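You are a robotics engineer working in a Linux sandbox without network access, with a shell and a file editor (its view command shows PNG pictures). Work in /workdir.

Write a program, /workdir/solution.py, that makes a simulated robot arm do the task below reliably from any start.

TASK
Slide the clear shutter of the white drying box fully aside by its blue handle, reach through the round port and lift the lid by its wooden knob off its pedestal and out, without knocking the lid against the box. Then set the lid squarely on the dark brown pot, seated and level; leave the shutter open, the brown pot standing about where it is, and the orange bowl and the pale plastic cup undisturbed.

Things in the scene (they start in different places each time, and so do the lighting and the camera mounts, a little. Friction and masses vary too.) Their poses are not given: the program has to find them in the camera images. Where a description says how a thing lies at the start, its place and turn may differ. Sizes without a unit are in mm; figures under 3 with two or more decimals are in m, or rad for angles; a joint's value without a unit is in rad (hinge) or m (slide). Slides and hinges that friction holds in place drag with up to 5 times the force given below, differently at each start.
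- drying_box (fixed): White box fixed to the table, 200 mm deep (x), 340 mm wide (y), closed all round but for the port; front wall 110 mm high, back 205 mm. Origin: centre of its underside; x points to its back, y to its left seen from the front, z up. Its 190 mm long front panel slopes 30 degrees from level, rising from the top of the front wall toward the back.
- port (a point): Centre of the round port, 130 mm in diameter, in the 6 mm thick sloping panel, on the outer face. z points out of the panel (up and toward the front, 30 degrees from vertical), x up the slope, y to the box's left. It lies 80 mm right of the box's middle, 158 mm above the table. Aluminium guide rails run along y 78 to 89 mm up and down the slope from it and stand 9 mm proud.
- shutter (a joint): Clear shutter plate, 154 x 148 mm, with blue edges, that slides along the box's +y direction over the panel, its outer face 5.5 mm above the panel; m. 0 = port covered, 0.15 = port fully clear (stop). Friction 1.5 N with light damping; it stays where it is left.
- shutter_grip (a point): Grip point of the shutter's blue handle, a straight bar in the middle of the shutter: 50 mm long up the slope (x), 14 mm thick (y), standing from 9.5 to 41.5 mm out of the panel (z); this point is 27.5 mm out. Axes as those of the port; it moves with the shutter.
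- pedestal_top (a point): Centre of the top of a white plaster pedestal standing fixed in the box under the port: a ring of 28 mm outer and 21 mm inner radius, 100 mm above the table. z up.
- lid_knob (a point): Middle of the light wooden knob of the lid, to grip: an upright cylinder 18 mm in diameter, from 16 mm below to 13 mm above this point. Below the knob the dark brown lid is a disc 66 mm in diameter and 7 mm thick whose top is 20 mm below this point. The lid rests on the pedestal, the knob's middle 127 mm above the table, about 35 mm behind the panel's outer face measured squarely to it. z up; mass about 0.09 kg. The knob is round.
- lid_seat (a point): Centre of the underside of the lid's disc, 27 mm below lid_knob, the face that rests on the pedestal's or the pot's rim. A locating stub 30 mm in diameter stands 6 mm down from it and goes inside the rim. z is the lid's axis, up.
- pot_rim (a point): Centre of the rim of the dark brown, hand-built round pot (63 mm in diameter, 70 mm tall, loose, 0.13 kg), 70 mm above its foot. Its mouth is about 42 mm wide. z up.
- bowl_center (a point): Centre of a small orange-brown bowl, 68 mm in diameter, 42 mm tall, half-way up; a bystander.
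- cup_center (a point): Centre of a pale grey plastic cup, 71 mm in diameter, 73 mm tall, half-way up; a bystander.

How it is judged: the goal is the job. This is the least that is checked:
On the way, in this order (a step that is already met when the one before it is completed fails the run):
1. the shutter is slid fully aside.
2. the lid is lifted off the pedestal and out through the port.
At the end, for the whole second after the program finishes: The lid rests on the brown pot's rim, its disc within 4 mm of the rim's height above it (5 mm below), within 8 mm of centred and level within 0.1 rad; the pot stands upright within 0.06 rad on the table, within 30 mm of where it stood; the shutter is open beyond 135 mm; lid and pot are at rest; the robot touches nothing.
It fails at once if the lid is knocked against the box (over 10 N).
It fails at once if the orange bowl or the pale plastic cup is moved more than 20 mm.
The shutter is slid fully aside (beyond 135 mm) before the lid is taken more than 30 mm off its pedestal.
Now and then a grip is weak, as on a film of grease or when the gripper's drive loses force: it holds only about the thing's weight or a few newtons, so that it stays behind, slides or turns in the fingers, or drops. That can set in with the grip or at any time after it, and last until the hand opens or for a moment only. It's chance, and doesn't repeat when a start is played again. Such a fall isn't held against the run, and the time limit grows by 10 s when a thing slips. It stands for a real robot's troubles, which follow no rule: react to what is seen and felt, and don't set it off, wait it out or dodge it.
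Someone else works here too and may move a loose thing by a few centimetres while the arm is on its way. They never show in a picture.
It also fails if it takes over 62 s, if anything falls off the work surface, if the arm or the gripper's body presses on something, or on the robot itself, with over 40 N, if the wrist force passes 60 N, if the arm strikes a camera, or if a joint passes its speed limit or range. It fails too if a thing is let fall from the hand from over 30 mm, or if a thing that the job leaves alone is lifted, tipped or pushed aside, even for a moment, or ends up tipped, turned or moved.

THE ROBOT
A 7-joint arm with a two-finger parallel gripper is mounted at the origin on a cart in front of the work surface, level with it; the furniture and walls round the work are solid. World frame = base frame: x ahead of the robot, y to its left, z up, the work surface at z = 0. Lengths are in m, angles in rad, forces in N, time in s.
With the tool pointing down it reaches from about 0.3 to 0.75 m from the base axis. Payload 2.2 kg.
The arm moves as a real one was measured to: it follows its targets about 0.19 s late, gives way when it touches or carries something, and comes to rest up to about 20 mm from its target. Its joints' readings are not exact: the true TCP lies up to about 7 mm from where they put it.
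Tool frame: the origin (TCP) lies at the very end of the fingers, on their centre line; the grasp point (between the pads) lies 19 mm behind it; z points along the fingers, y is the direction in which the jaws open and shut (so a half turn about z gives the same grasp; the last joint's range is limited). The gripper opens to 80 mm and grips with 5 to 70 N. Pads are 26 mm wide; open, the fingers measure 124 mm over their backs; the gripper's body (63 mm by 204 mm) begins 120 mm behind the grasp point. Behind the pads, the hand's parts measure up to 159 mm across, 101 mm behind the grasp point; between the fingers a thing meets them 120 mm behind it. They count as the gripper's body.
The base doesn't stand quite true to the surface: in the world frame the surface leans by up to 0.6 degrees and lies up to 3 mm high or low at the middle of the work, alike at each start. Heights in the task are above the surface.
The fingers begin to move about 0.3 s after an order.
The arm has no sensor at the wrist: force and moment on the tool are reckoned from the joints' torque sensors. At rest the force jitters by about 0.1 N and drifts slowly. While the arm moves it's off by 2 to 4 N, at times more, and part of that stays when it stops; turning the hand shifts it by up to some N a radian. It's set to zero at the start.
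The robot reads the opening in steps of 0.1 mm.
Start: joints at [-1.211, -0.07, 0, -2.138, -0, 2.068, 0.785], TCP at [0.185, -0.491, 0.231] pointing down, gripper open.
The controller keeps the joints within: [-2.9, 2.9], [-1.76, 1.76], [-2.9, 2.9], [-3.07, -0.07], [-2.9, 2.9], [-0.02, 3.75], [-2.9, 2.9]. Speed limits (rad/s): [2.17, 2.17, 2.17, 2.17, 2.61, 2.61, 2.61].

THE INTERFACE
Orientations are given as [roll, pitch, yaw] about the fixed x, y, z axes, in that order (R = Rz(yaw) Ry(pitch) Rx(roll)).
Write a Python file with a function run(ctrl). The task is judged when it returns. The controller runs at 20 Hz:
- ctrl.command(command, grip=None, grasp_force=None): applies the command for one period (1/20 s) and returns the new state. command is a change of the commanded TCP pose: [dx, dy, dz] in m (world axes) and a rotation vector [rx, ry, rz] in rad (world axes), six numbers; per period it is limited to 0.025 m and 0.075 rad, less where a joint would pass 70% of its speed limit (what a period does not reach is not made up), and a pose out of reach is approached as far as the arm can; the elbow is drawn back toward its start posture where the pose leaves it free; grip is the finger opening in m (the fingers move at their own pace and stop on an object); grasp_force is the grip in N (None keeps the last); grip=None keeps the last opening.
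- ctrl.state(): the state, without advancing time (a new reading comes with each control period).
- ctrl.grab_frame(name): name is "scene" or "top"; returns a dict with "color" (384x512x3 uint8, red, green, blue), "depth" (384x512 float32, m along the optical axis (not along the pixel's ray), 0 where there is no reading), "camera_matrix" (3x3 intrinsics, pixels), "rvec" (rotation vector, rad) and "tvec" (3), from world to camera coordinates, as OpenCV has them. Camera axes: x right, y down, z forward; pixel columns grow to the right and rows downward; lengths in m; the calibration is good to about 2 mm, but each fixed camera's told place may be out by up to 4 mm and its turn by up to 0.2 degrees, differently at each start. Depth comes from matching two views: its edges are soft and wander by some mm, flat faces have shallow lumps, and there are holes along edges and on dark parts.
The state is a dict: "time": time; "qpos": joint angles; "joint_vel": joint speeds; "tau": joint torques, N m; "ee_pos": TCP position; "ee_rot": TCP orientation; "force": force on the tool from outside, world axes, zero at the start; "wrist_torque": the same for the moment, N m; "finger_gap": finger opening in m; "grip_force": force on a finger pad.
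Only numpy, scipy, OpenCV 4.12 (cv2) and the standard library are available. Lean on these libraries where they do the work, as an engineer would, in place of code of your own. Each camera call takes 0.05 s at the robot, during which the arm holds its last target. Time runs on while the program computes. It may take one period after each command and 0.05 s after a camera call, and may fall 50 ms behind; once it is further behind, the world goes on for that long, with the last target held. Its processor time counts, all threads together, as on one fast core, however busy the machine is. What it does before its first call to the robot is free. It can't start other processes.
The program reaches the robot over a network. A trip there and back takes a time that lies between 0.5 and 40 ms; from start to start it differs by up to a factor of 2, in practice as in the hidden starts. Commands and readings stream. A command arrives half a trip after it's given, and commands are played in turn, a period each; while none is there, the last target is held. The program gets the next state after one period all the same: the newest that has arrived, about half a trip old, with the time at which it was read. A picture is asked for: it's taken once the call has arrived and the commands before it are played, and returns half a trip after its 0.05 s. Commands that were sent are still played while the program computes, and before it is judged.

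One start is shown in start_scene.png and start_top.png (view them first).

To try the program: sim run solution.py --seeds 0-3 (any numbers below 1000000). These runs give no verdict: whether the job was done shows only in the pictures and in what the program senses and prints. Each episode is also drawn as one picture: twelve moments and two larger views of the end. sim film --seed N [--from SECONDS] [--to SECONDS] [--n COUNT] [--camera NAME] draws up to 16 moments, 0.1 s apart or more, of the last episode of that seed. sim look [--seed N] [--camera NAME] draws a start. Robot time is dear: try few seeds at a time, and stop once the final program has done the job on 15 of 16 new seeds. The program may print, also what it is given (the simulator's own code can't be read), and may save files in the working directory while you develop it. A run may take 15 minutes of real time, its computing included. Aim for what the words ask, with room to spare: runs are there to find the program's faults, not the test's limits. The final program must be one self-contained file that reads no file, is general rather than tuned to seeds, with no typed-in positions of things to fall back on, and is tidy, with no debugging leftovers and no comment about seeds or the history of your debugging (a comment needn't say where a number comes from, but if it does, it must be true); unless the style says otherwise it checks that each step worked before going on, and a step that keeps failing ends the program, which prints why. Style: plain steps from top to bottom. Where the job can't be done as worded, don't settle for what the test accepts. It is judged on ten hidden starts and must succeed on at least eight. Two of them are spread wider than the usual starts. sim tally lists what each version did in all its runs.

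View /workdir/start_scene.png

View /workdir/start_top.png

```bash
cd /workdir; ls -la; sim --help; sim run --help; sim look --help; sim film --help; nproc; python3 -c "import matplotlib; print(1)"
```

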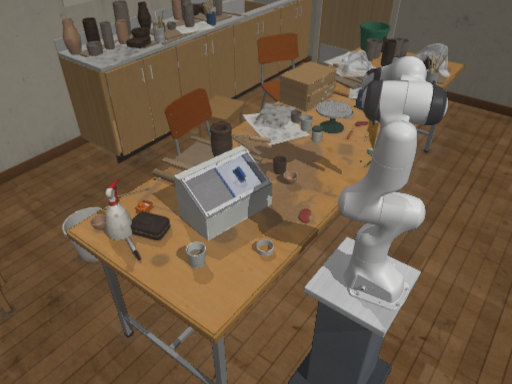

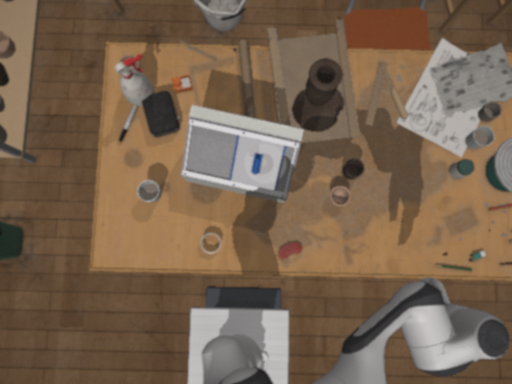

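```text
total 508
drwxr-xr-x  3 agent agent   4096 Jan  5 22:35 .
drwxr-xr-x 23 root  root    4096 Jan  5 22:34 ..
drwxr-xr-x  2 agent agent   4096 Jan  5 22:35 pics
-rw-r--r--  1 agent agent 261292 Jan  1  1970 start_scene.png
-rw-r--r--  1 agent agent 245279 Jan  1  1970 start_top.png
usage: sim [-h] {run,look,film,tally} ...

positional arguments:
  {run,look,film,tally}

options:
  -h, --help            show this help message and exit
usage: sim run [-h] [--seeds SEEDS] [--film] program

positional arguments:
  program

options:
  -h, --help     show this help message and exit
  --seeds SEEDS
  --film
usage: sim look [-h] [--seed SEED] [--camera CAMERA]

options:
  -h, --help       show this help message and exit
  --seed SEED
  --camera CAMERA
usage: sim film [-h] [--seed SEED] [--from START] [--to STOP] [--n N]
                [--camera CAMERA]

options:
  -h, --help       show this help message and exit
  --seed SEED
  --from START
  --to STOP
  --n N
  --camera CAMERA
4
Traceback (most recent call last):
  File "<string>", line 1, in <module>
    import matplotlib; print(1)
    ^^^^^^^^^^^^^^^^^
ModuleNotFoundError: No module named 'matplotlib'
```

```bash
cd /workdir; mkdir -p data; cat > grab.py <<'E'
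import numpy as np, pickle, time, os
def run(ctrl):
    d={n:[ctrl.grab_frame(n) for _ in range(4)] for n in ("top","scene")}
    d['state']=ctrl.state()
    tag="%.5f"%d['top'][0]['tvec'][0]
    pickle.dump(d,open(f"data/start_{tag}.pkl","wb"))
    print(tag,d['state'])
    for n in ("top","scene"): print({k:v for k,v in d[n][0].items() if k not in('color','depth')})
E
time sim run grab.py --seeds 0-7; ls data pics; sim tally
```

```text
seed 0: ran (1.97 s)
  peaks (forces smoothed over 0.04 s; joint_speed as a share of its limit): {'wrist_N': 0.06, 'joint_speed': 0.0}
  printed:
    -0.01141 {'time': 0.6583, 'qpos': array([-1.21097913e+00, -6.84856815e-02,  9.17194994e-07, -2.14111512e+00,
           -2.97092774e-07,  2.06768802e+00,  7.84999039e-01]), 'joint_vel': array([-0.00021556, -0.00056042, -0.0009038 ,  0.00205839, -0.00070431,
            0.00089168, -0.00076673]), 'tau': array([ -0.06317983, -28.16402003,  -0.20079054,  23.21391416,
             0.57663357,   2.5189735 ,   0.04202274]), 'ee_pos': array([ 0.18431816, -0.48995373,  0.22878494]), 'ee_rot': array([ 3.14159234,  0.00494142, -1.21097712]), 'force': array([-0.11183837, -0.2113982 , -0.07095619]), 'wrist_torque': array([-0.03051907,  0.01393348, -0.005662  ]), 'grip_force': 0.0, 'finger_gap': 0.080434}
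    {'camera_matrix': array([[432.46486022,   0.        , 256.03304701],
           [  0.        , 432.46486022, 194.26748741],
           [  0.        ,   0.        ,   1.        ]]), 'rvec': array([ 2.15617314, -2.14833059,  0.12973492]), 'tvec': array([-0.0114111 ,  0.51299728,  1.37413366])}
    {'camera_matrix': array([[420.42919826,   0.        , 255.27348772],
           [  0.        , 420.42919826, 190.90489168],
           [  0.        ,   0.        ,   1.        ]]), 'rvec': array([ 0.75391124, -2.48081993,  1.19618908]), 'tvec': array([0.36579753, 0.26905442, 1.46699019])}
seed 1: ran (2.01 s)
  peaks (forces smoothed over 0.04 s; joint_speed as a share of its limit): {'wrist_N': 0.06, 'joint_speed': 0.0}
  printed:
    -0.02046 {'time': 0.6917, 'qpos': array([-1.21097932e+00, -6.84950940e-02, -1.20205325e-05, -2.14111054e+00,
           -1.12173656e-06,  2.06768839e+00,  7.84996997e-01]), 'joint_vel': array([-0.00028739, -0.00113473, -0.00071522, -0.00094925,  0.00109181,
            0.00093631,  0.00068498]), 'tau': array([ -0.23742247, -28.20676083,  -0.22562013,  23.32987802,
             0.54289905,   2.53191395,   0.08250382]), 'ee_pos': array([ 0.18431272, -0.48995903,  0.22879202]), 'ee_rot': array([ 3.14159251,  0.00492705, -1.21098777]), 'force': array([-0.04716864,  0.03395062,  0.01090332]), 'wrist_torque': array([ 0.01049718, -0.00076906, -0.00559787]), 'grip_force': 0.0, 'finger_gap': 0.080434}
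    {'camera_matrix': array([[432.46486022,   0.        , 256.03304701],
           [  0.        , 432.46486022, 194.26748741],
           [  0.        ,   0.        ,   1.        ]]), 'rvec': array([ 2.14658732, -2.18877153,  0.10919047]), 'tvec': array([-0.02045965,  0.48122912,  1.38315014])}
    {'camera_matrix': array([[420.42919826,   0.        , 255.27348772],
           [  0.        , 420.42919826, 190.90489168],
           [  0.        ,   0.        ,   1.        ]]), 'rvec': array([ 0.81040357, -2.46265219,  1.19408549]), 'tvec': array([0.40700205, 0.28114619, 1.46690472])}
seed 2: ran (2.02 s)
  peaks (forces smoothed over 0.04 s; joint_speed as a share of its limit): {'wrist_N': 0.06, 'joint_speed': 0.0}
  printed:
    -0.00716 {'time': 0.7, 'qpos': array([-1.21098156e+00, -6.84901139e-02, -6.84642894e-07, -2.14111617e+00,
           -6.61486918e-07,  2.06768703e+00,  7.85007728e-01]), 'joint_vel': array([-7.50985218e-04,  2.84348157e-04,  7.35167976e-04,  1.29697770e-03,
           -2.82876536e-04,  6.68539997e-05,  6.04993166e-05]), 'tau': array([ -0.24828116, -28.2046659 ,  -0.22657347,  23.25348362,
             0.52227334,   2.54262131,   0.0443544 ]), 'ee_pos': array([ 0.18431602, -0.48995422,  0.22878669]), 'ee_rot': array([ 3.14159208,  0.00493902, -1.21098966]), 'force': array([ 0.1597724 ,  0.03048733, -0.08960155]), 'wrist_torque': array([-0.00723299,  0.00496056,  0.00285836]), 'grip_force': 0.0, 'finger_gap': 0.080434}
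    {'camera_matrix': array([[432.46486022,   0.        , 256.03304701],
           [  0.        , 432.46486022, 194.26748741],
           [  0.        ,   0.        ,   1.        ]]), 'rvec': array([ 2.11964328, -2.18384775,  0.1181056 ]), 'tvec': array([-0.00715919,  0.4968524 ,  1.40169018])}
    {'camera_matrix': array([[420.42919826,   0.        , 255.27348772],
           [  0.        , 420.42919826, 190.90489168],
           [  0.        ,   0.        ,   1.        ]]), 'rvec': array([ 0.80936706, -2.47055   ,  1.19772937]), 'tvec': array([0.36756975, 0.28598387, 1.47089468])}
seed 3: ran (2.01 s)
  peaks (forces smoothed over 0.04 s; joint_speed as a share of its limit): {'wrist_N': 0.06, 'joint_speed': 0.0}
  printed:
    -0.01397 {'time': 0.6917, 'qpos': array([-1.21098073e+00, -6.84939586e-02, -4.35986712e-06, -2.14110766e+00,
           -2.79971464e-06,  2.06769387e+00,  7.85006456e-01]), 'joint_vel': array([ 0.00023774,  0.00066284,  0.00019289, -0.00059472, -0.00095378,
            0.00048788,  0.00062217]), 'tau': array([ -0.14616412, -28.1395791 ,  -0.18823134,  23.2345964 ,
             0.53719582,   2.51074072,   0.09886672]), 'ee_pos': array([ 0.18431635, -0.48996067,  0.22879323]), 'ee_rot': array([ 3.14159047,  0.00491984, -1.2109902 ]), 'force': array([-0.09869428, -0.04836188,  0.1193744 ]), 'wrist_torque': array([-0.00635106,  0.01207054, -0.00556112]), 'grip_force': 0.0, 'finger_gap': 0.080434}
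    {'camera_matrix': array([[432.46486022,   0.        , 256.03304701],
           [  0.        , 432.46486022, 194.26748741],
           [  0.        ,   0.        ,   1.        ]]), 'rvec': array([ 2.14408337, -2.17273491,  0.10456029]), 'tvec': array([-0.01397175,  0.49379375,  1.40159392])}
    {'camera_matrix': array([[420.42919826,   0.        , 255.27348772],
           [  0.        , 420.42919826, 190.90489168],
           [  0.        ,   0.        ,   1.        ]]), 'rvec': array([ 0.83860447, -2.46411601,  1.20708892]), 'tvec': array([0.37771388, 0.29946255, 1.47485588])}
seed 4: ran (2.0 s)
  peaks (forces smoothed over 0.04 s; joint_speed as a share of its limit): {'wrist_N': 0.06, 'joint_speed': 0.0}
  printed:
    -0.01637 {'time': 0.6833, 'qpos': array([-1.21098582e+00, -6.84876649e-02,  6.31745656e-06, -2.14111703e+00,
            4.58361868e-07,  2.06767865e+00,  7.84999390e-01]), 'joint_vel': array([-1.22206354e-03,  3.29853680e-04,  5.84483585e-04, -1.75937718e-04,
           -3.95334936e-05, -1.47009037e-03,  4.01211862e-04]), 'tau': array([ -0.135457  , -28.15941792,  -0.26709   ,  23.26469294,
             0.55012814,   2.54384207,   0.10317179]), 'ee_pos': array([ 0.18431641, -0.48995061,  0.22878428]), 'ee_rot': array([ 3.14159263,  0.00495072, -1.21097912]), 'force': array([0.04119825, 0.15811733, 0.03892283]), 'wrist_torque': array([ 0.00718862, -0.00573434, -0.00133072]), 'grip_force': 0.0, 'finger_gap': 0.080434}
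    {'camera_matrix': array([[432.46486022,   0.        , 256.03304701],
           [  0.        , 432.46486022, 194.26748741],
           [  0.        ,   0.        ,   1.        ]]), 'rvec': array([ 2.11923075, -2.18754084,  0.13737068]), 'tvec': array([-0.01637292,  0.51970743,  1.36704809])}
    {'camera_matrix': array([[420.42919826,   0.        , 255.27348772],
           [  0.        , 420.42919826, 190.90489168],
           [  0.        ,   0.        ,   1.        ]]), 'rvec': array([ 0.81141694, -2.47567505,  1.19733875]), 'tvec': array([0.38759444, 0.28761641, 1.48882012])}
seed 5: ran (2.0 s)
  peaks (forces smoothed over 0.04 s; joint_speed as a share of its limit): {'wrist_N': 0.06, 'joint_speed': 0.0}
  printed:
    -0.01577 {'time': 0.6833, 'qpos': array([-1.21097617e+00, -6.84948684e-02, -2.33142470e-06, -2.14110658e+00,
            1.95275453e-06,  2.06769120e+00,  7.85007587e-01]), 'joint_vel': array([-0.00017899,  0.00018611, -0.00066202,  0.00120374, -0.00063484,
           -0.00190977,  0.00101409]), 'tau': array([ -0.16555525, -28.17860318,  -0.24298045,  23.28899122,
             0.56593898,   2.54159728,   0.10723605]), 'ee_pos': array([ 0.18432051, -0.48995881,  0.22879398]), 'ee_rot': array([-3.14159082,  0.00492051, -1.21098701]), 'force': array([ 0.04566319,  0.06622384, -0.16961549]), 'wrist_torque': array([-0.01379244,  0.00402645, -0.00087237]), 'grip_force': 0.0, 'finger_gap': 0.080434}
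    {'camera_matrix': array([[432.46486022,   0.        , 256.03304701],
           [  0.        , 432.46486022, 194.26748741],
           [  0.        ,   0.        ,   1.        ]]), 'rvec': array([ 2.12837813, -2.16903462,  0.13818579]), 'tvec': array([-0.0157653 ,  0.50454767,  1.39699154])}
    {'camera_matrix': array([[420.42919826,   0.        , 255.27348772],
           [  0.        , 420.42919826, 190.90489168],
           [  0.        ,   0.        ,   1.        ]]), 'rvec': array([ 0.79517442, -2.44600148,  1.21442169]), 'tvec': array([0.40840926, 0.29932164, 1.46883592])}
seed 6: ran (2.02 s)
  peaks (forces smoothed over 0.04 s; joint_speed as a share of its limit): {'wrist_N': 0.06, 'joint_speed': 0.0}
  printed:
    -0.04176 {'time': 0.7, 'qpos': array([-1.21097461e+00, -6.84964604e-02, -1.55811504e-06, -2.14111571e+00,
           -5.19263166e-06,  2.06768975e+00,  7.85003176e-01]), 'joint_vel': array([-1.06074322e-03,  1.28986015e-03,  4.89477676e-04,  7.23527911e-04,
           -4.11675864e-04, -4.90865610e-05, -7.63137585e-04]), 'tau': array([ -0.18477935, -28.14897435,  -0.28535187,  23.2059999 ,
             0.55666404,   2.57956697,   0.09050335]), 'ee_pos': array([ 0.18431862, -0.48995507,  0.22879046]), 'ee_rot': array([ 3.14158819,  0.0049295 , -1.21097686]), 'force': array([0.08664167, 0.07907711, 0.07057617]), 'wrist_torque': array([ 0.00788192,  0.00726756, -0.01311938]), 'grip_force': 0.0, 'finger_gap': 0.080434}
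    {'camera_matrix': array([[432.46486022,   0.        , 256.03304701],
           [  0.        , 432.46486022, 194.26748741],
           [  0.        ,   0.        ,   1.        ]]), 'rvec': array([ 2.17719602, -2.12915662,  0.11509765]), 'tvec': array([-0.04175851,  0.49108232,  1.40307864])}
    {'camera_matrix': array([[420.42919826,   0.        , 255.27348772],
           [  0.        , 420.42919826, 190.90489168],
           [  0.        ,   0.        ,   1.        ]]), 'rvec': array([ 0.76880485, -2.47175847,  1.19772624]), 'tvec': array([0.40378803, 0.28965452, 1.4878078 ])}
seed 7: ran (2.02 s)
  peaks (forces smoothed over 0.04 s; joint_speed as a share of its limit): {'wrist_N': 0.06, 'joint_speed': 0.0}
  printed:
    -0.03929 {'time': 0.7, 'qpos': array([-1.21096893e+00, -6.84869119e-02,  6.88731586e-06, -2.14111139e+00,
           -1.01712206e-05,  2.06768836e+00,  7.84999452e-01]), 'joint_vel': array([0.00023539, 0.00076709, 0.00146416, 0.00100617, 0.00039869,
           0.00065165, 0.00083271]), 'tau': array([ -0.19665692, -28.14747264,  -0.27589724,  23.28585607,
             0.52531653,   2.548637  ,   0.13194923]), 'ee_pos': array([ 0.18432453, -0.48995328,  0.22878734]), 'ee_rot': array([ 3.14158327,  0.00493612, -1.21095667]), 'force': array([0.05915468, 0.15429406, 0.09102478]), 'wrist_torque': array([ 0.01139291, -0.00548406,  0.00442435]), 'grip_force': 0.0, 'finger_gap': 0.080434}
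    {'camera_matrix': array([[432.46486022,   0.        , 256.03304701],
           [  0.        , 432.46486022, 194.26748741],
           [  0.        ,   0.        ,   1.        ]]), 'rvec': array([ 2.15686597, -2.19112615,  0.13677258]), 'tvec': array([-0.03929196,  0.4901557 ,  1.37603946])}
    {'camera_matrix': array([[420.42919826,   0.        , 255.27348772],
           [  0.        , 420.42919826, 190.90489168],
           [  0.        ,   0.        ,   1.        ]]), 'rvec': array([ 0.7931269 , -2.44403545,  1.2183802 ]), 'tvec': array([0.37923904, 0.30434494, 1.46144174])}
8 run
data:
start_-0.00716.pkl
start_-0.01141.pkl
start_-0.01397.pkl
start_-0.01577.pkl
start_-0.01637.pkl
start_-0.02046.pkl
start_-0.03929.pkl
start_-0.04176.pkl

pics:
version 1, grab.py: 8 runs, on seeds 0-7; peak wrist force 0 N, highest fall 0 mm, largest shift of a thing to be left alone 0 mm
The program as it stands hasn't run.

real	0m16.271s
user	0m0.019s
sys	0m0.004s
```

```bash
cd /workdir/data; i=0; for t in -0.01141 -0.02046 -0.00716 -0.01397 -0.01637 -0.01577 -0.04176 -0.03929; do mv start_$t.pkl s$i.pkl; i=$((i+1)); done; cd ..
cat > v.py <<'E'
import pickle,cv2,numpy as np
D=[pickle.load(open(f'data/s{i}.pkl','rb')) for i in range(8)]
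for n,(a,b,c,d) in (('top',(40,300,80,420)),('scene',(80,300,100,400))):
    ims=[cv2.resize(x[n][0]['color'][a:b,c:d,::-1],None,fx=1.5,fy=1.5,interpolation=cv2.INTER_CUBIC) for x in D]
    cv2.imwrite(f'pics/m_{n}.png',np.vstack([np.hstack(ims[:4]),np.hstack(ims[4:])]))
def cloud(f):
    K=f['camera_matrix'];R=cv2.Rodrigues(f['rvec'])[0];v,u=np.indices(f['depth'].shape)
    P=np.stack([(u-K[0,2])/K[0,0],(v-K[1,2])/K[1,1],np.ones(u.shape)],-1)*f['depth'][...,None]
    return (P-f['tvec'])@R
rows=[]
for n,(a,b,c,d) in (('top',(90,230,170,390)),('scene',(120,260,140,360))):
    f=D[0][n][0];P=cloud(f)
    print(-cv2.Rodrigues(f['rvec'])[0].T@f['tvec'])
    z=cv2.applyColorMap(np.clip((P[...,2]+.02)/.24*255,0,255).astype('u1'),cv2.COLORMAP_TURBO);z[f['depth']==0]=0
    rows.append(cv2.resize(np.hstack([f['color'][a:b,c:d,::-1],z[a:b,c:d]]),None,fx=4,fy=4,interpolation=cv2.INTER_NEAREST))
    g=D[0][n][1];m=(f['depth']>0)&(g['depth']>0);print(np.median(abs(f['depth']-g['depth'])[a:b,c:d][m[a:b,c:d]]),np.std(f['color'].astype(float)-g['color']))
cv2.imwrite('pics/z.png',np.vstack(rows))
E
python3 v.py
```

View /workdir/pics/m_top.png

View /workdir/pics/m_scene.png

View /workdir/pics/z.png

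```text
[ 0.33424097 -0.01976642  1.42808683]
0.0032190084 1.182080048077043
[-0.28754113  1.00465375  1.12527743]
0.005385816 0.7518592600944248
```

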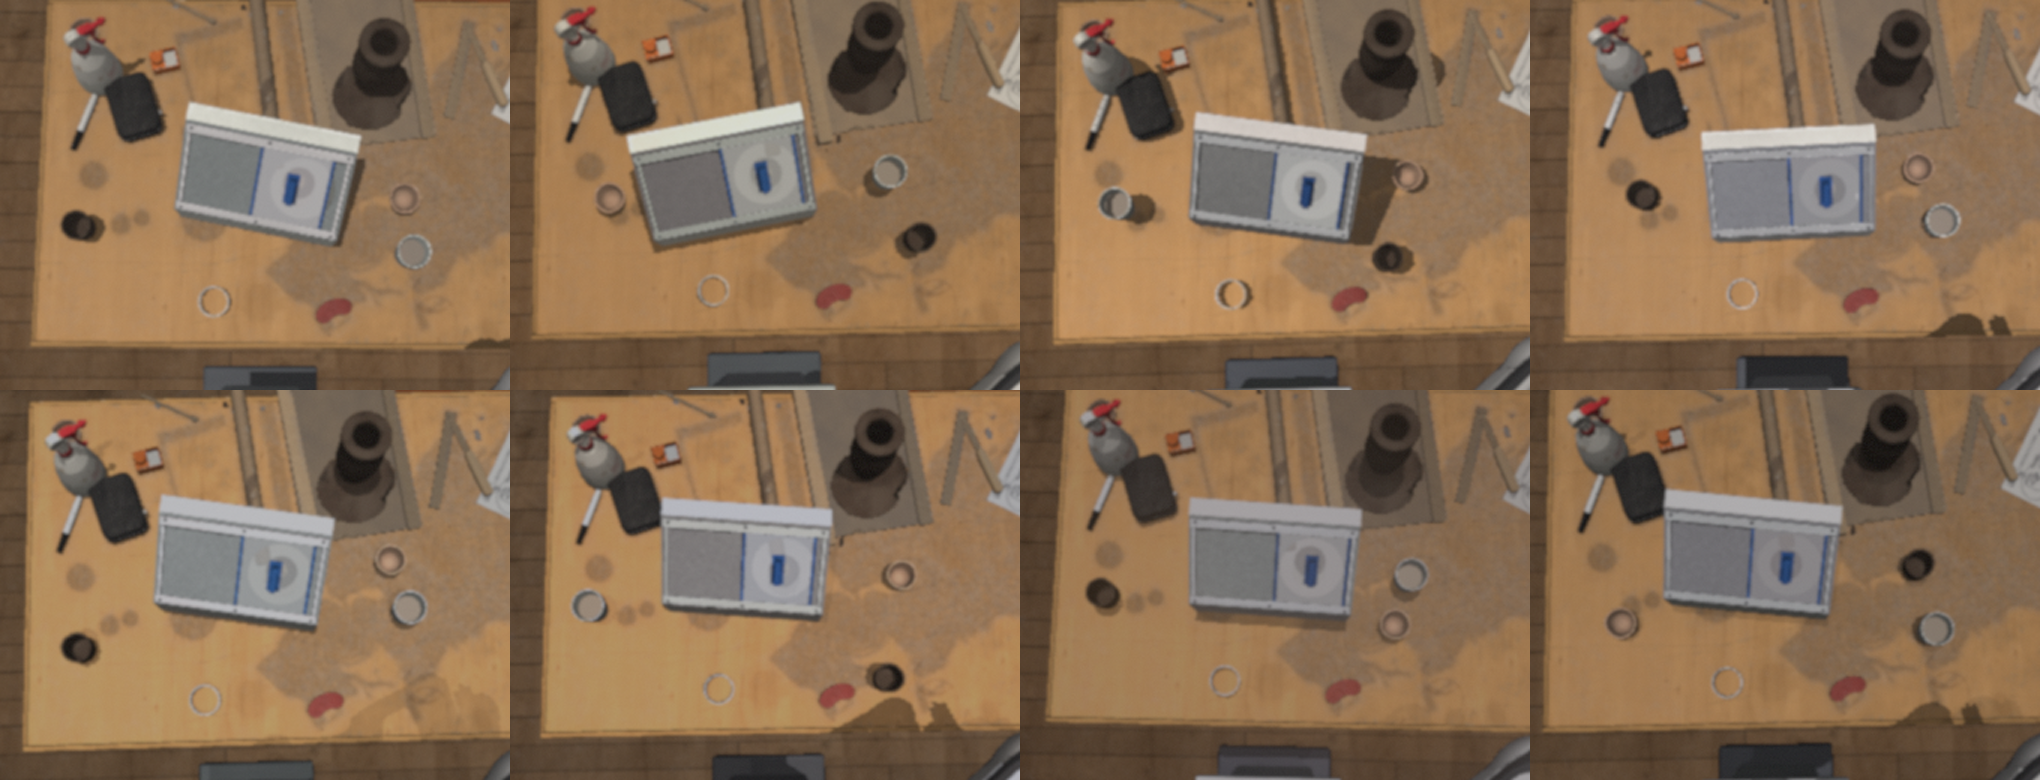

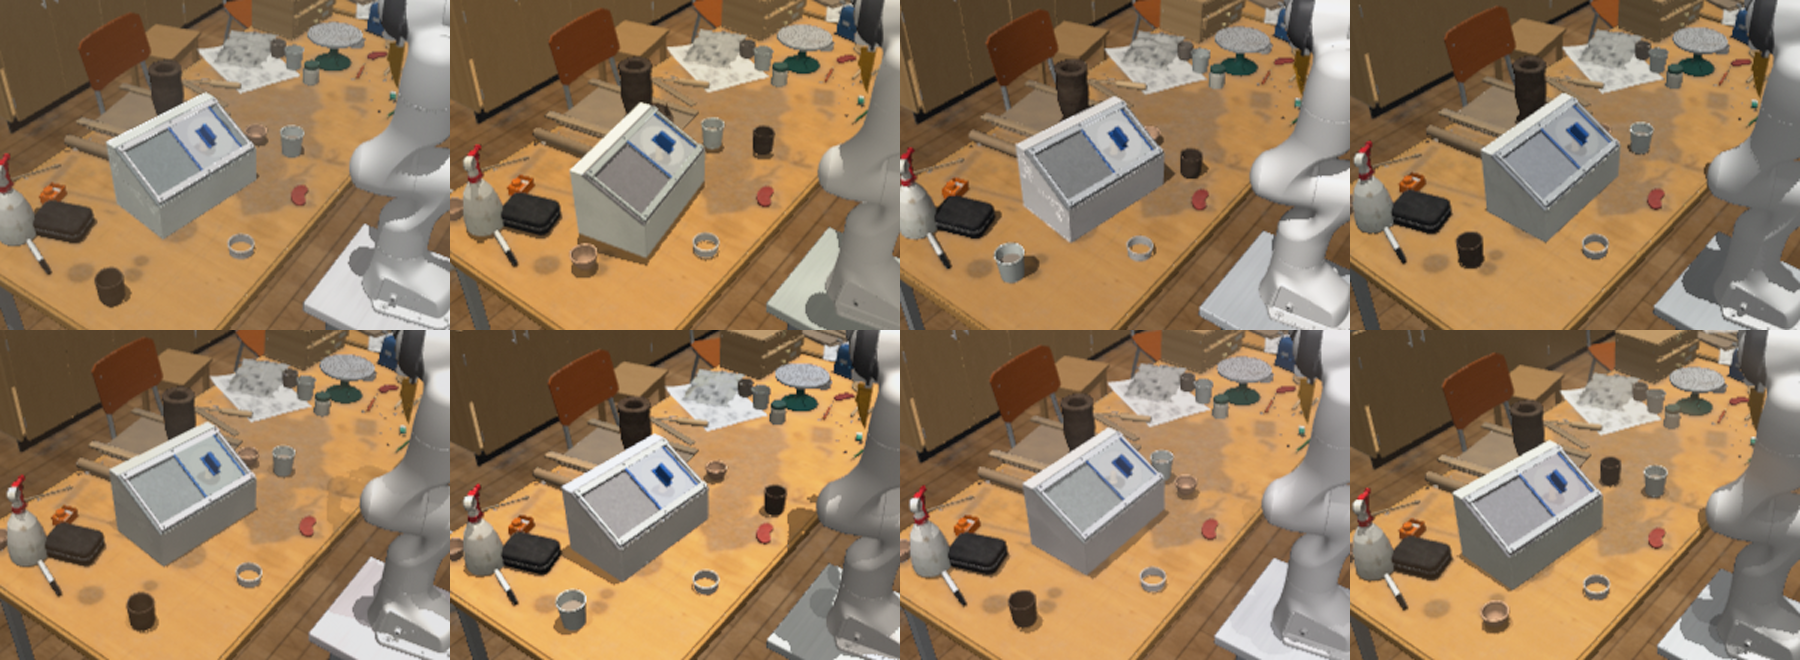

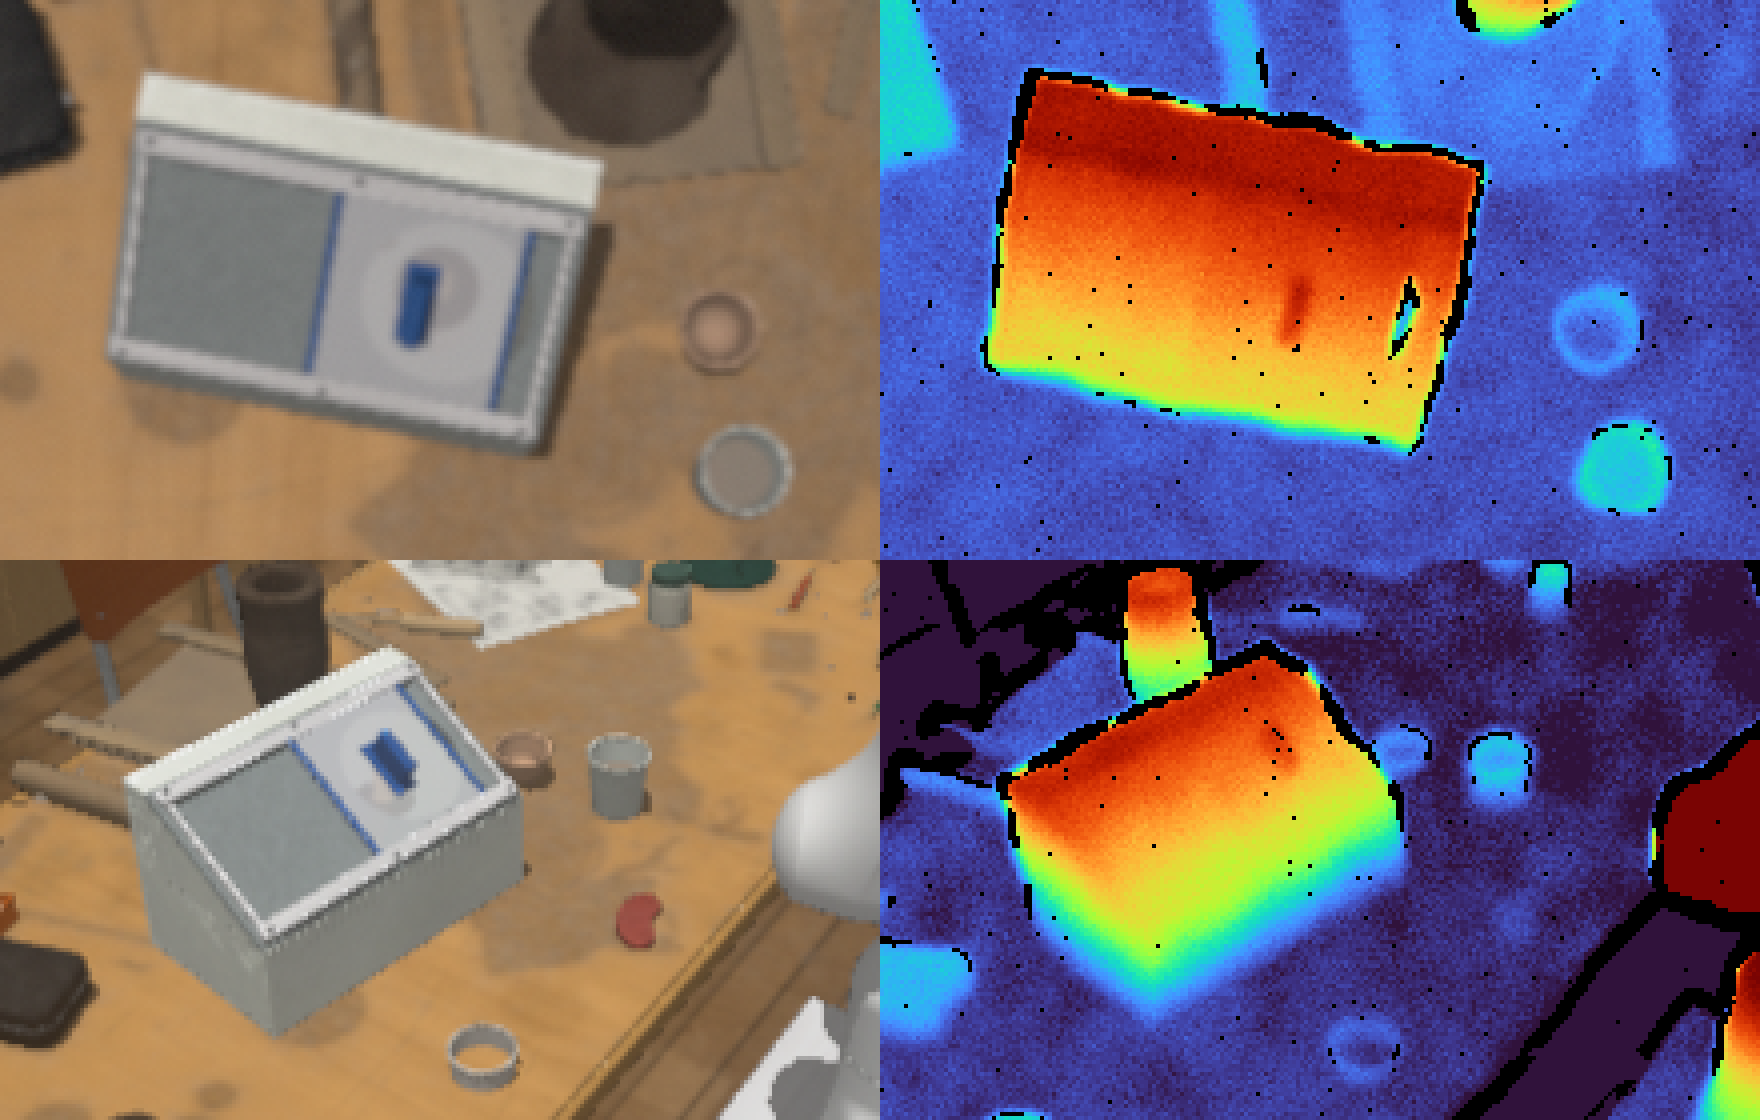

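```bash
cd /workdir; cat > p1.py <<'E'
import pickle,cv2,numpy as np,time
from scipy import ndimage as ni
from scipy.optimize import least_squares
from scipy.spatial.transform import Rotation as Rot
def cloud(f):
    K=f['camera_matrix'];R=cv2.Rodrigues(f['rvec'])[0];v,u=np.indices(f['depth'].shape)
    P=np.stack([(u-K[0,2])/K[0,0],(v-K[1,2])/K[1,1],np.ones(u.shape)],-1)*f['depth'][...,None]
    P=(P-f['tvec'])@R;P[f['depth']==0]=np.nan
    return P
def proj(f,P):
    c=P@cv2.Rodrigues(f['rvec'])[0].T+f['tvec'];c=c@f['camera_matrix'].T
    return c[...,:2]/c[...,2:]
def coarse(f):
    P=cloud(f);c=f['color'].astype(int)
    blue=(c[...,2]>c[...,0]*1.5+10)&(c[...,2]>c[...,1]*1.2)&(P[...,2]>.1)&(P[...,2]<.25)
    lab,n=ni.label(ni.binary_opening(ni.binary_fill_holes((P[...,2]>.09)&(P[...,2]<.25)),iterations=2))
    k=np.bincount(lab[blue&(lab>0)]).argmax()
    Q=P[(lab==k)&(P[...,2]>.09)]
    (cx,cy),(w,h),a=cv2.minAreaRect(Q[:,:2].astype('f4'))
    a=np.radians(a+(90 if w>h else 0));a=(a+np.pi/2)%np.pi-np.pi/2
    return np.array([cx,cy,a]),(w,h)
def bw(b,p): return Rot.from_euler('z',b[2]).apply(p)+[b[0],b[1],0]
if __name__=='__main__':
  ims={'top':[],'scene':[]}
  for i in range(8):
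    D=pickle.load(open(f'data/s{i}.pkl','rb'))
    b,wh=coarse(D['top'][0]);print(i,b.round(4),np.round(wh,3))
    for n in ims:
        f=D[n][0];P=cloud(f)
        m=(P[...,0]>.3)&(P[...,0]<.65)&(abs(P[...,1])<.42)&(abs(P[...,2])<.03);Q=P[m]
        A=np.c_[Q[:,0]-.5,Q[:,1],np.ones(len(Q))]
        r=least_squares(lambda c:A@c-Q[:,2],np.zeros(3),loss='cauchy',f_scale=.003);print('   ',n,(r.x*1000).round(1))
        prof=[(-.1,0),(-.1,.11),(.0645,.205),(.1,.205),(.1,0)]
        c=proj(f,bw(b,[0,0,.12])).astype(int)-[75,60]
        im=cv2.resize(f['color'][c[1]:c[1]+120,c[0]:c[0]+150,::-1],None,fx=6,fy=6,interpolation=cv2.INTER_CUBIC)
        for x,z in prof:
            for y in(-.17,.17):
                p=(proj(f,bw(b,[x,y,z]))-c+.5)*6
                cv2.circle(im,tuple(map(int,p)),2,(0,0,255),-1)
        ims[n].append(im)
  cv2.imwrite('pics/z.png',np.vstack([np.hstack(ims[n][1:3]) for n in ims]))
E
python3 p1.py
```

View /workdir/pics/z.png

```text
0 [ 0.6282 -0.0119 -0.2224] [0.355 0.238]
    top [6.7 6.3 2.4]
    scene [-1.4 13.2 -9.6]
1 [0.6003 0.0751 0.1496] [0.235 0.368]
    top [ 3.7 11.2  1.1]
    scene [ 9.7  7.9 -2.5]
2 [ 0.607  -0.0115 -0.163 ] [0.356 0.236]
    top [ 6.6 11.5 -1.1]
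    scene [-3.7 10.7 -4.5]
3 [ 0.5963 -0.0197  0.0259] [0.235 0.362]
    top [ 4.1  6.1 -7.4]
    scene [ 2.4  4.5 -2.1]
4 [ 0.6345  0.0106 -0.134 ] [0.352 0.226]
    top [ 1.   8.3 -8.4]
    scene [ 4.2  5.9 -0. ]
5 [ 0.6331  0.0331 -0.056 ] [0.347 0.235]
    top [ 2.9  9.1 -7.6]
    scene [ 7.5  7.9 -1.6]
6 [ 0.6251 -0.005  -0.0467] [0.349 0.245]
    top [ 6.5  7.2 -1.7]
    scene [ 9.8  6.3 -1.2]
7 [ 0.6285  0.0413 -0.0921] [0.351 0.237]
    top [ 7.3 10.7 -3.3]
    scene [ 0.3 11.4 -4.5]
```

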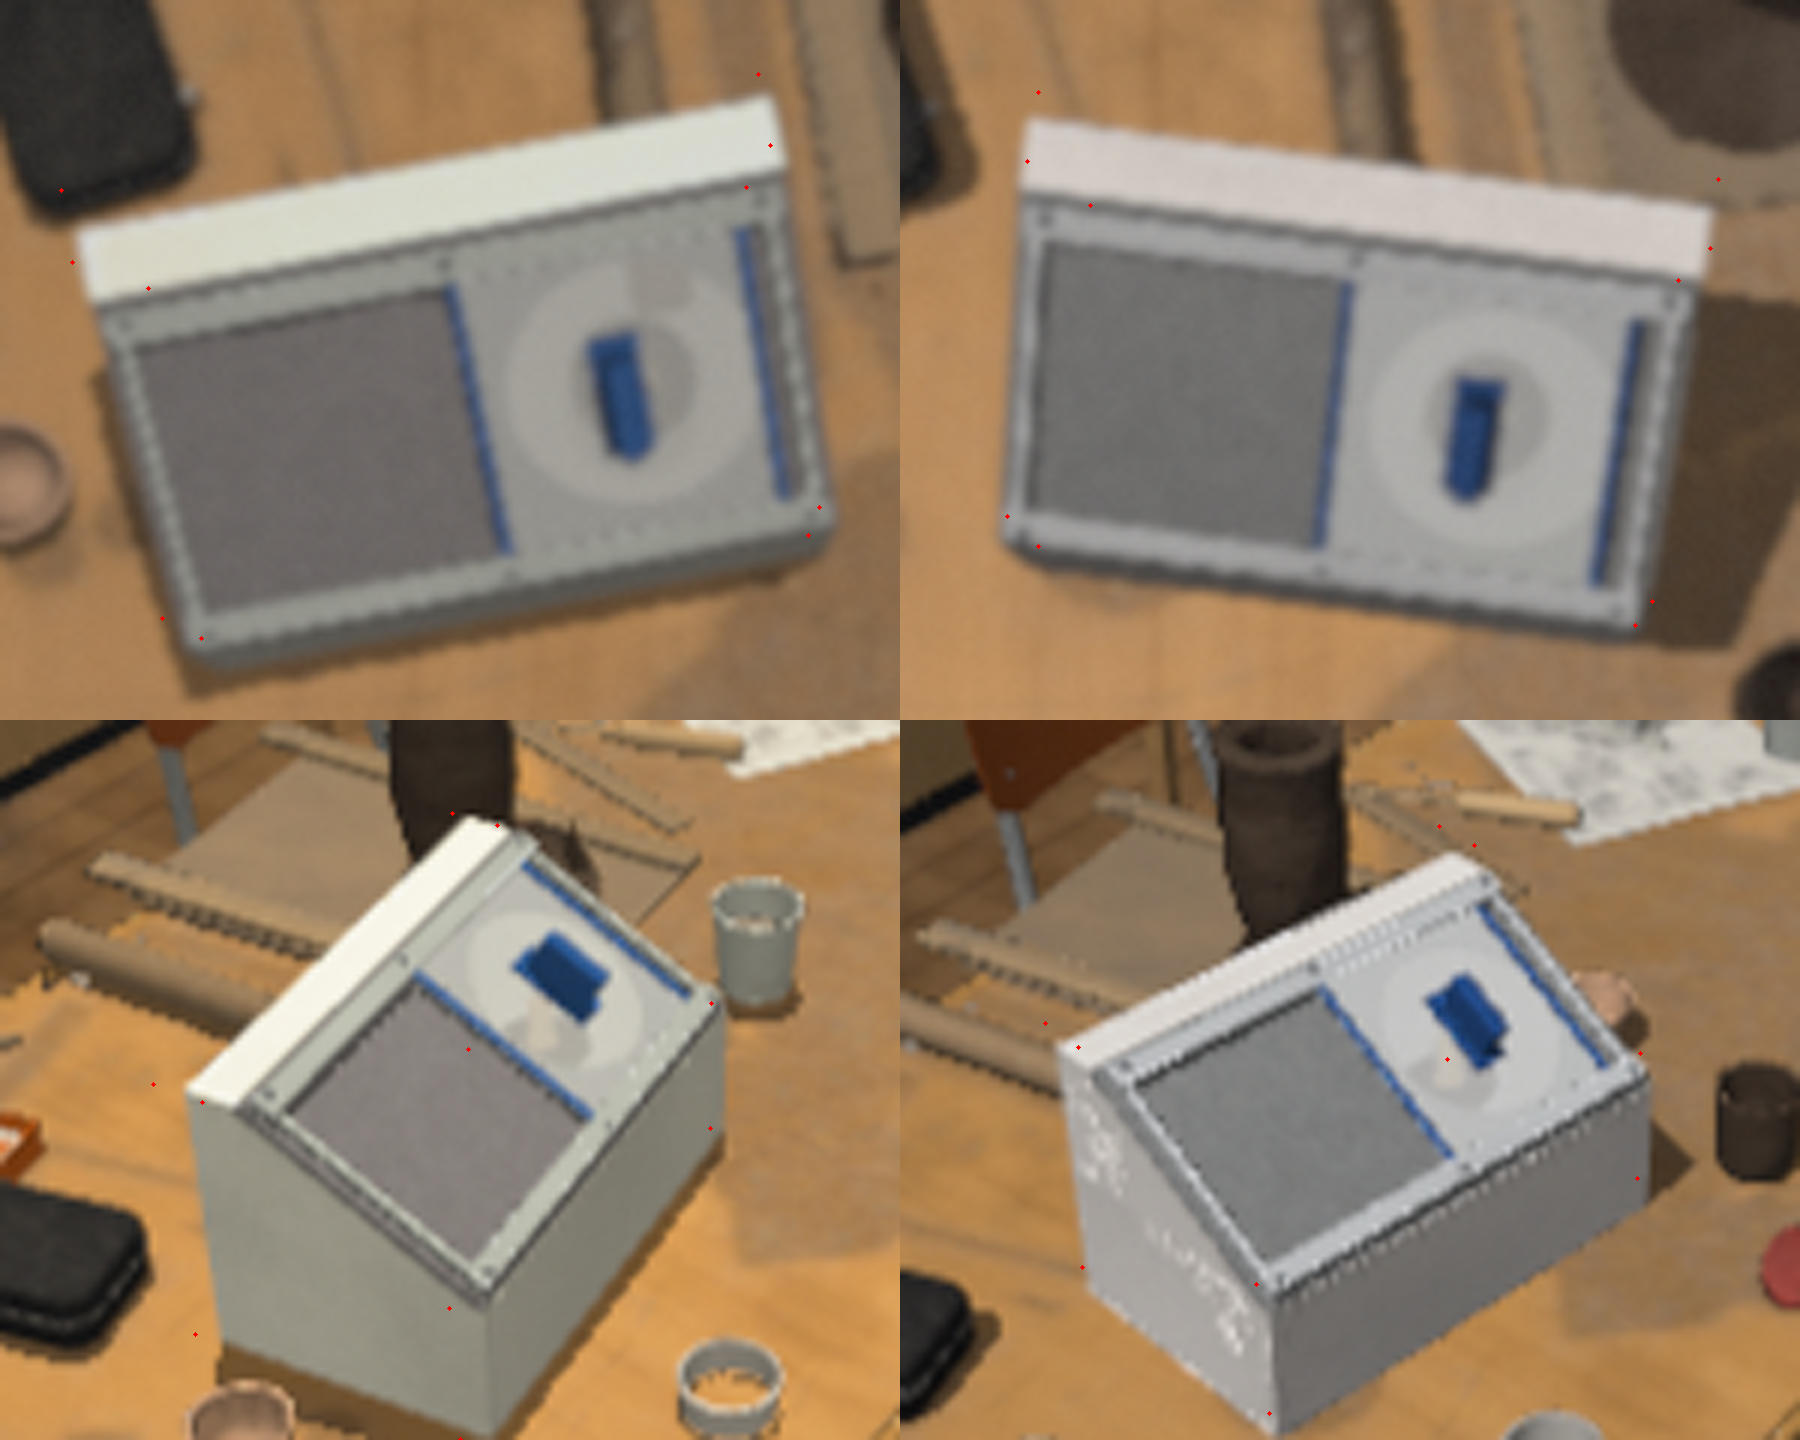

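```bash
cd /workdir; cat > p2.py <<'E'
from p1 import *
prof=[(-.1,0),(-.1,.11),(.0645,.205),(.1,.205),(.1,0)]
port=np.array([-.1+.095*np.cos(np.pi/6),.1575]);up=np.array([np.cos(np.pi/6),.5]);nn=np.array([-.5,np.cos(np.pi/6)])
prof+=[tuple(port+s*.089*up+.009*nn) for s in(-1,1)]
C=np.array([(x,y,z) for x,z in prof for y in(-.17,.17)])
def fit(f,b,log=None):
    col=f['color'].astype('f4');g=np.clip(col[...,2]/(col[...,0]+1),.55,.95)
    for reach in(9,5,3,2):
        uv=proj(f,bw(b,C));h=cv2.convexHull(uv.astype('f4'),returnPoints=False)[:,0]
        pts=[];N=[]
        for i,j in zip(h,np.roll(h,-1)):
            d=uv[j]-uv[i];L=np.linalg.norm(d)
            for t in np.arange(3,L-3,1.5)/L: pts.append(C[i]+t*(C[j]-C[i]));N.append([d[1]/L,-d[0]/L])
        pts=np.array(pts);N=np.array(N);p=proj(f,bw(b,pts))
        s=np.arange(-reach,reach+.01,.1);q=(p[:,None]+s[None,:,None]*N[:,None]).astype('f4')
        if reach>2: e=-ni.gaussian_filter1d(cv2.remap(g,q,None,cv2.INTER_LINEAR),5,axis=1,order=1)
        else: e=-ni.gaussian_filter1d(cv2.remap(col[...,2]-.55*col[...,0],q,None,cv2.INTER_LINEAR),5,axis=1,order=1)
        t=p+s[e.argmax(1)][:,None]*N
        r=least_squares(lambda b:((proj(f,bw(b,pts))-t)*N).sum(1),b,loss='cauchy',f_scale=reach/6);b=r.x
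        if log is not None: print('     ',reach,(b*1000).round(1),np.median(abs(r.fun)).round(2))
    return b,t,proj(f,bw(b,pts))
ims={'top':[],'scene':[]}
for i in range(8):
    D=pickle.load(open(f'data/s{i}.pkl','rb'))
    b,wh=coarse(D['top'][0]);print(i)
    for n in ims:
        f=D[n][0];b,t,m=fit(f,b,1)
        c=proj(f,bw(b,[0,0,.11])).astype(int)-[75,60]
        im=cv2.resize(f['color'][c[1]:c[1]+120,c[0]:c[0]+150,::-1],None,fx=6,fy=6,interpolation=cv2.INTER_CUBIC)
        for p in (t-c+.5)*6: cv2.circle(im,tuple(map(int,p)),1,(0,0,255),-1)
        for p in (m-c+.5)*6: cv2.circle(im,tuple(map(int,p)),1,(0,255,0),-1)
        ims[n].append(im)
cv2.imwrite('pics/z.png',np.vstack([np.hstack(ims[n][1:3]) for n in ims]))
E
python3 p2.py | grep -v '^ *[95] \['
```

View /workdir/pics/z.png

```text
0
      3 [ 616.5  -12.  -196.9] 0.1
      2 [ 615.9  -10.8 -198.5] 0.1
      3 [ 602.6   -7.  -203.4] 0.18
      2 [ 601.9   -5.9 -205. ] 0.14
1
      3 [586.4  66.6 176.7] 0.18
      2 [586.1  65.6 176.9] 0.12
      3 [588.   67.2 186.2] 0.25
      2 [587.1  68.2 180.3] 0.18
2
      3 [ 595.3   -9.  -164.8] 0.29
      2 [ 594.4   -8.2 -166. ] 0.2
      3 [ 585.8    3.4 -167.2] 0.26
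      2 [ 584.6    4.7 -166.8] 0.25
3
      3 [581.4 -15.9  32.3] 0.21
      2 [580.5 -15.6  31.5] 0.19
      3 [585.2 -14.1  31.7] 0.19
      2 [584.  -13.   30.8] 0.13
4
      3 [ 626.8    8.2 -170.7] 0.34
      2 [ 626.3   10.1 -174.4] 0.2
      3 [ 631.4   10.8 -165.3] 0.21
      2 [ 630.4   12.4 -170.1] 0.15
5
      3 [622.9  33.2 -87.2] 0.51
      2 [621.9  33.3 -91.4] 0.34
      3 [629.2  33.7 -79.7] 0.23
      2 [627.7  35.5 -86. ] 0.12
6
      3 [608.7  -6.3 -48.4] 0.27
      2 [608.1  -4.9 -51.1] 0.14
      3 [612.7  -4.1 -50.2] 0.19
      2 [611.9  -2.7 -53.6] 0.13
7
      3 [ 614.9   39.8 -109.3] 0.43
      2 [ 614.1   40.6 -111.3] 0.29
      3 [ 606.6   43.2 -110.9] 0.24
      2 [ 605.6   44.7 -115.4] 0.16
```

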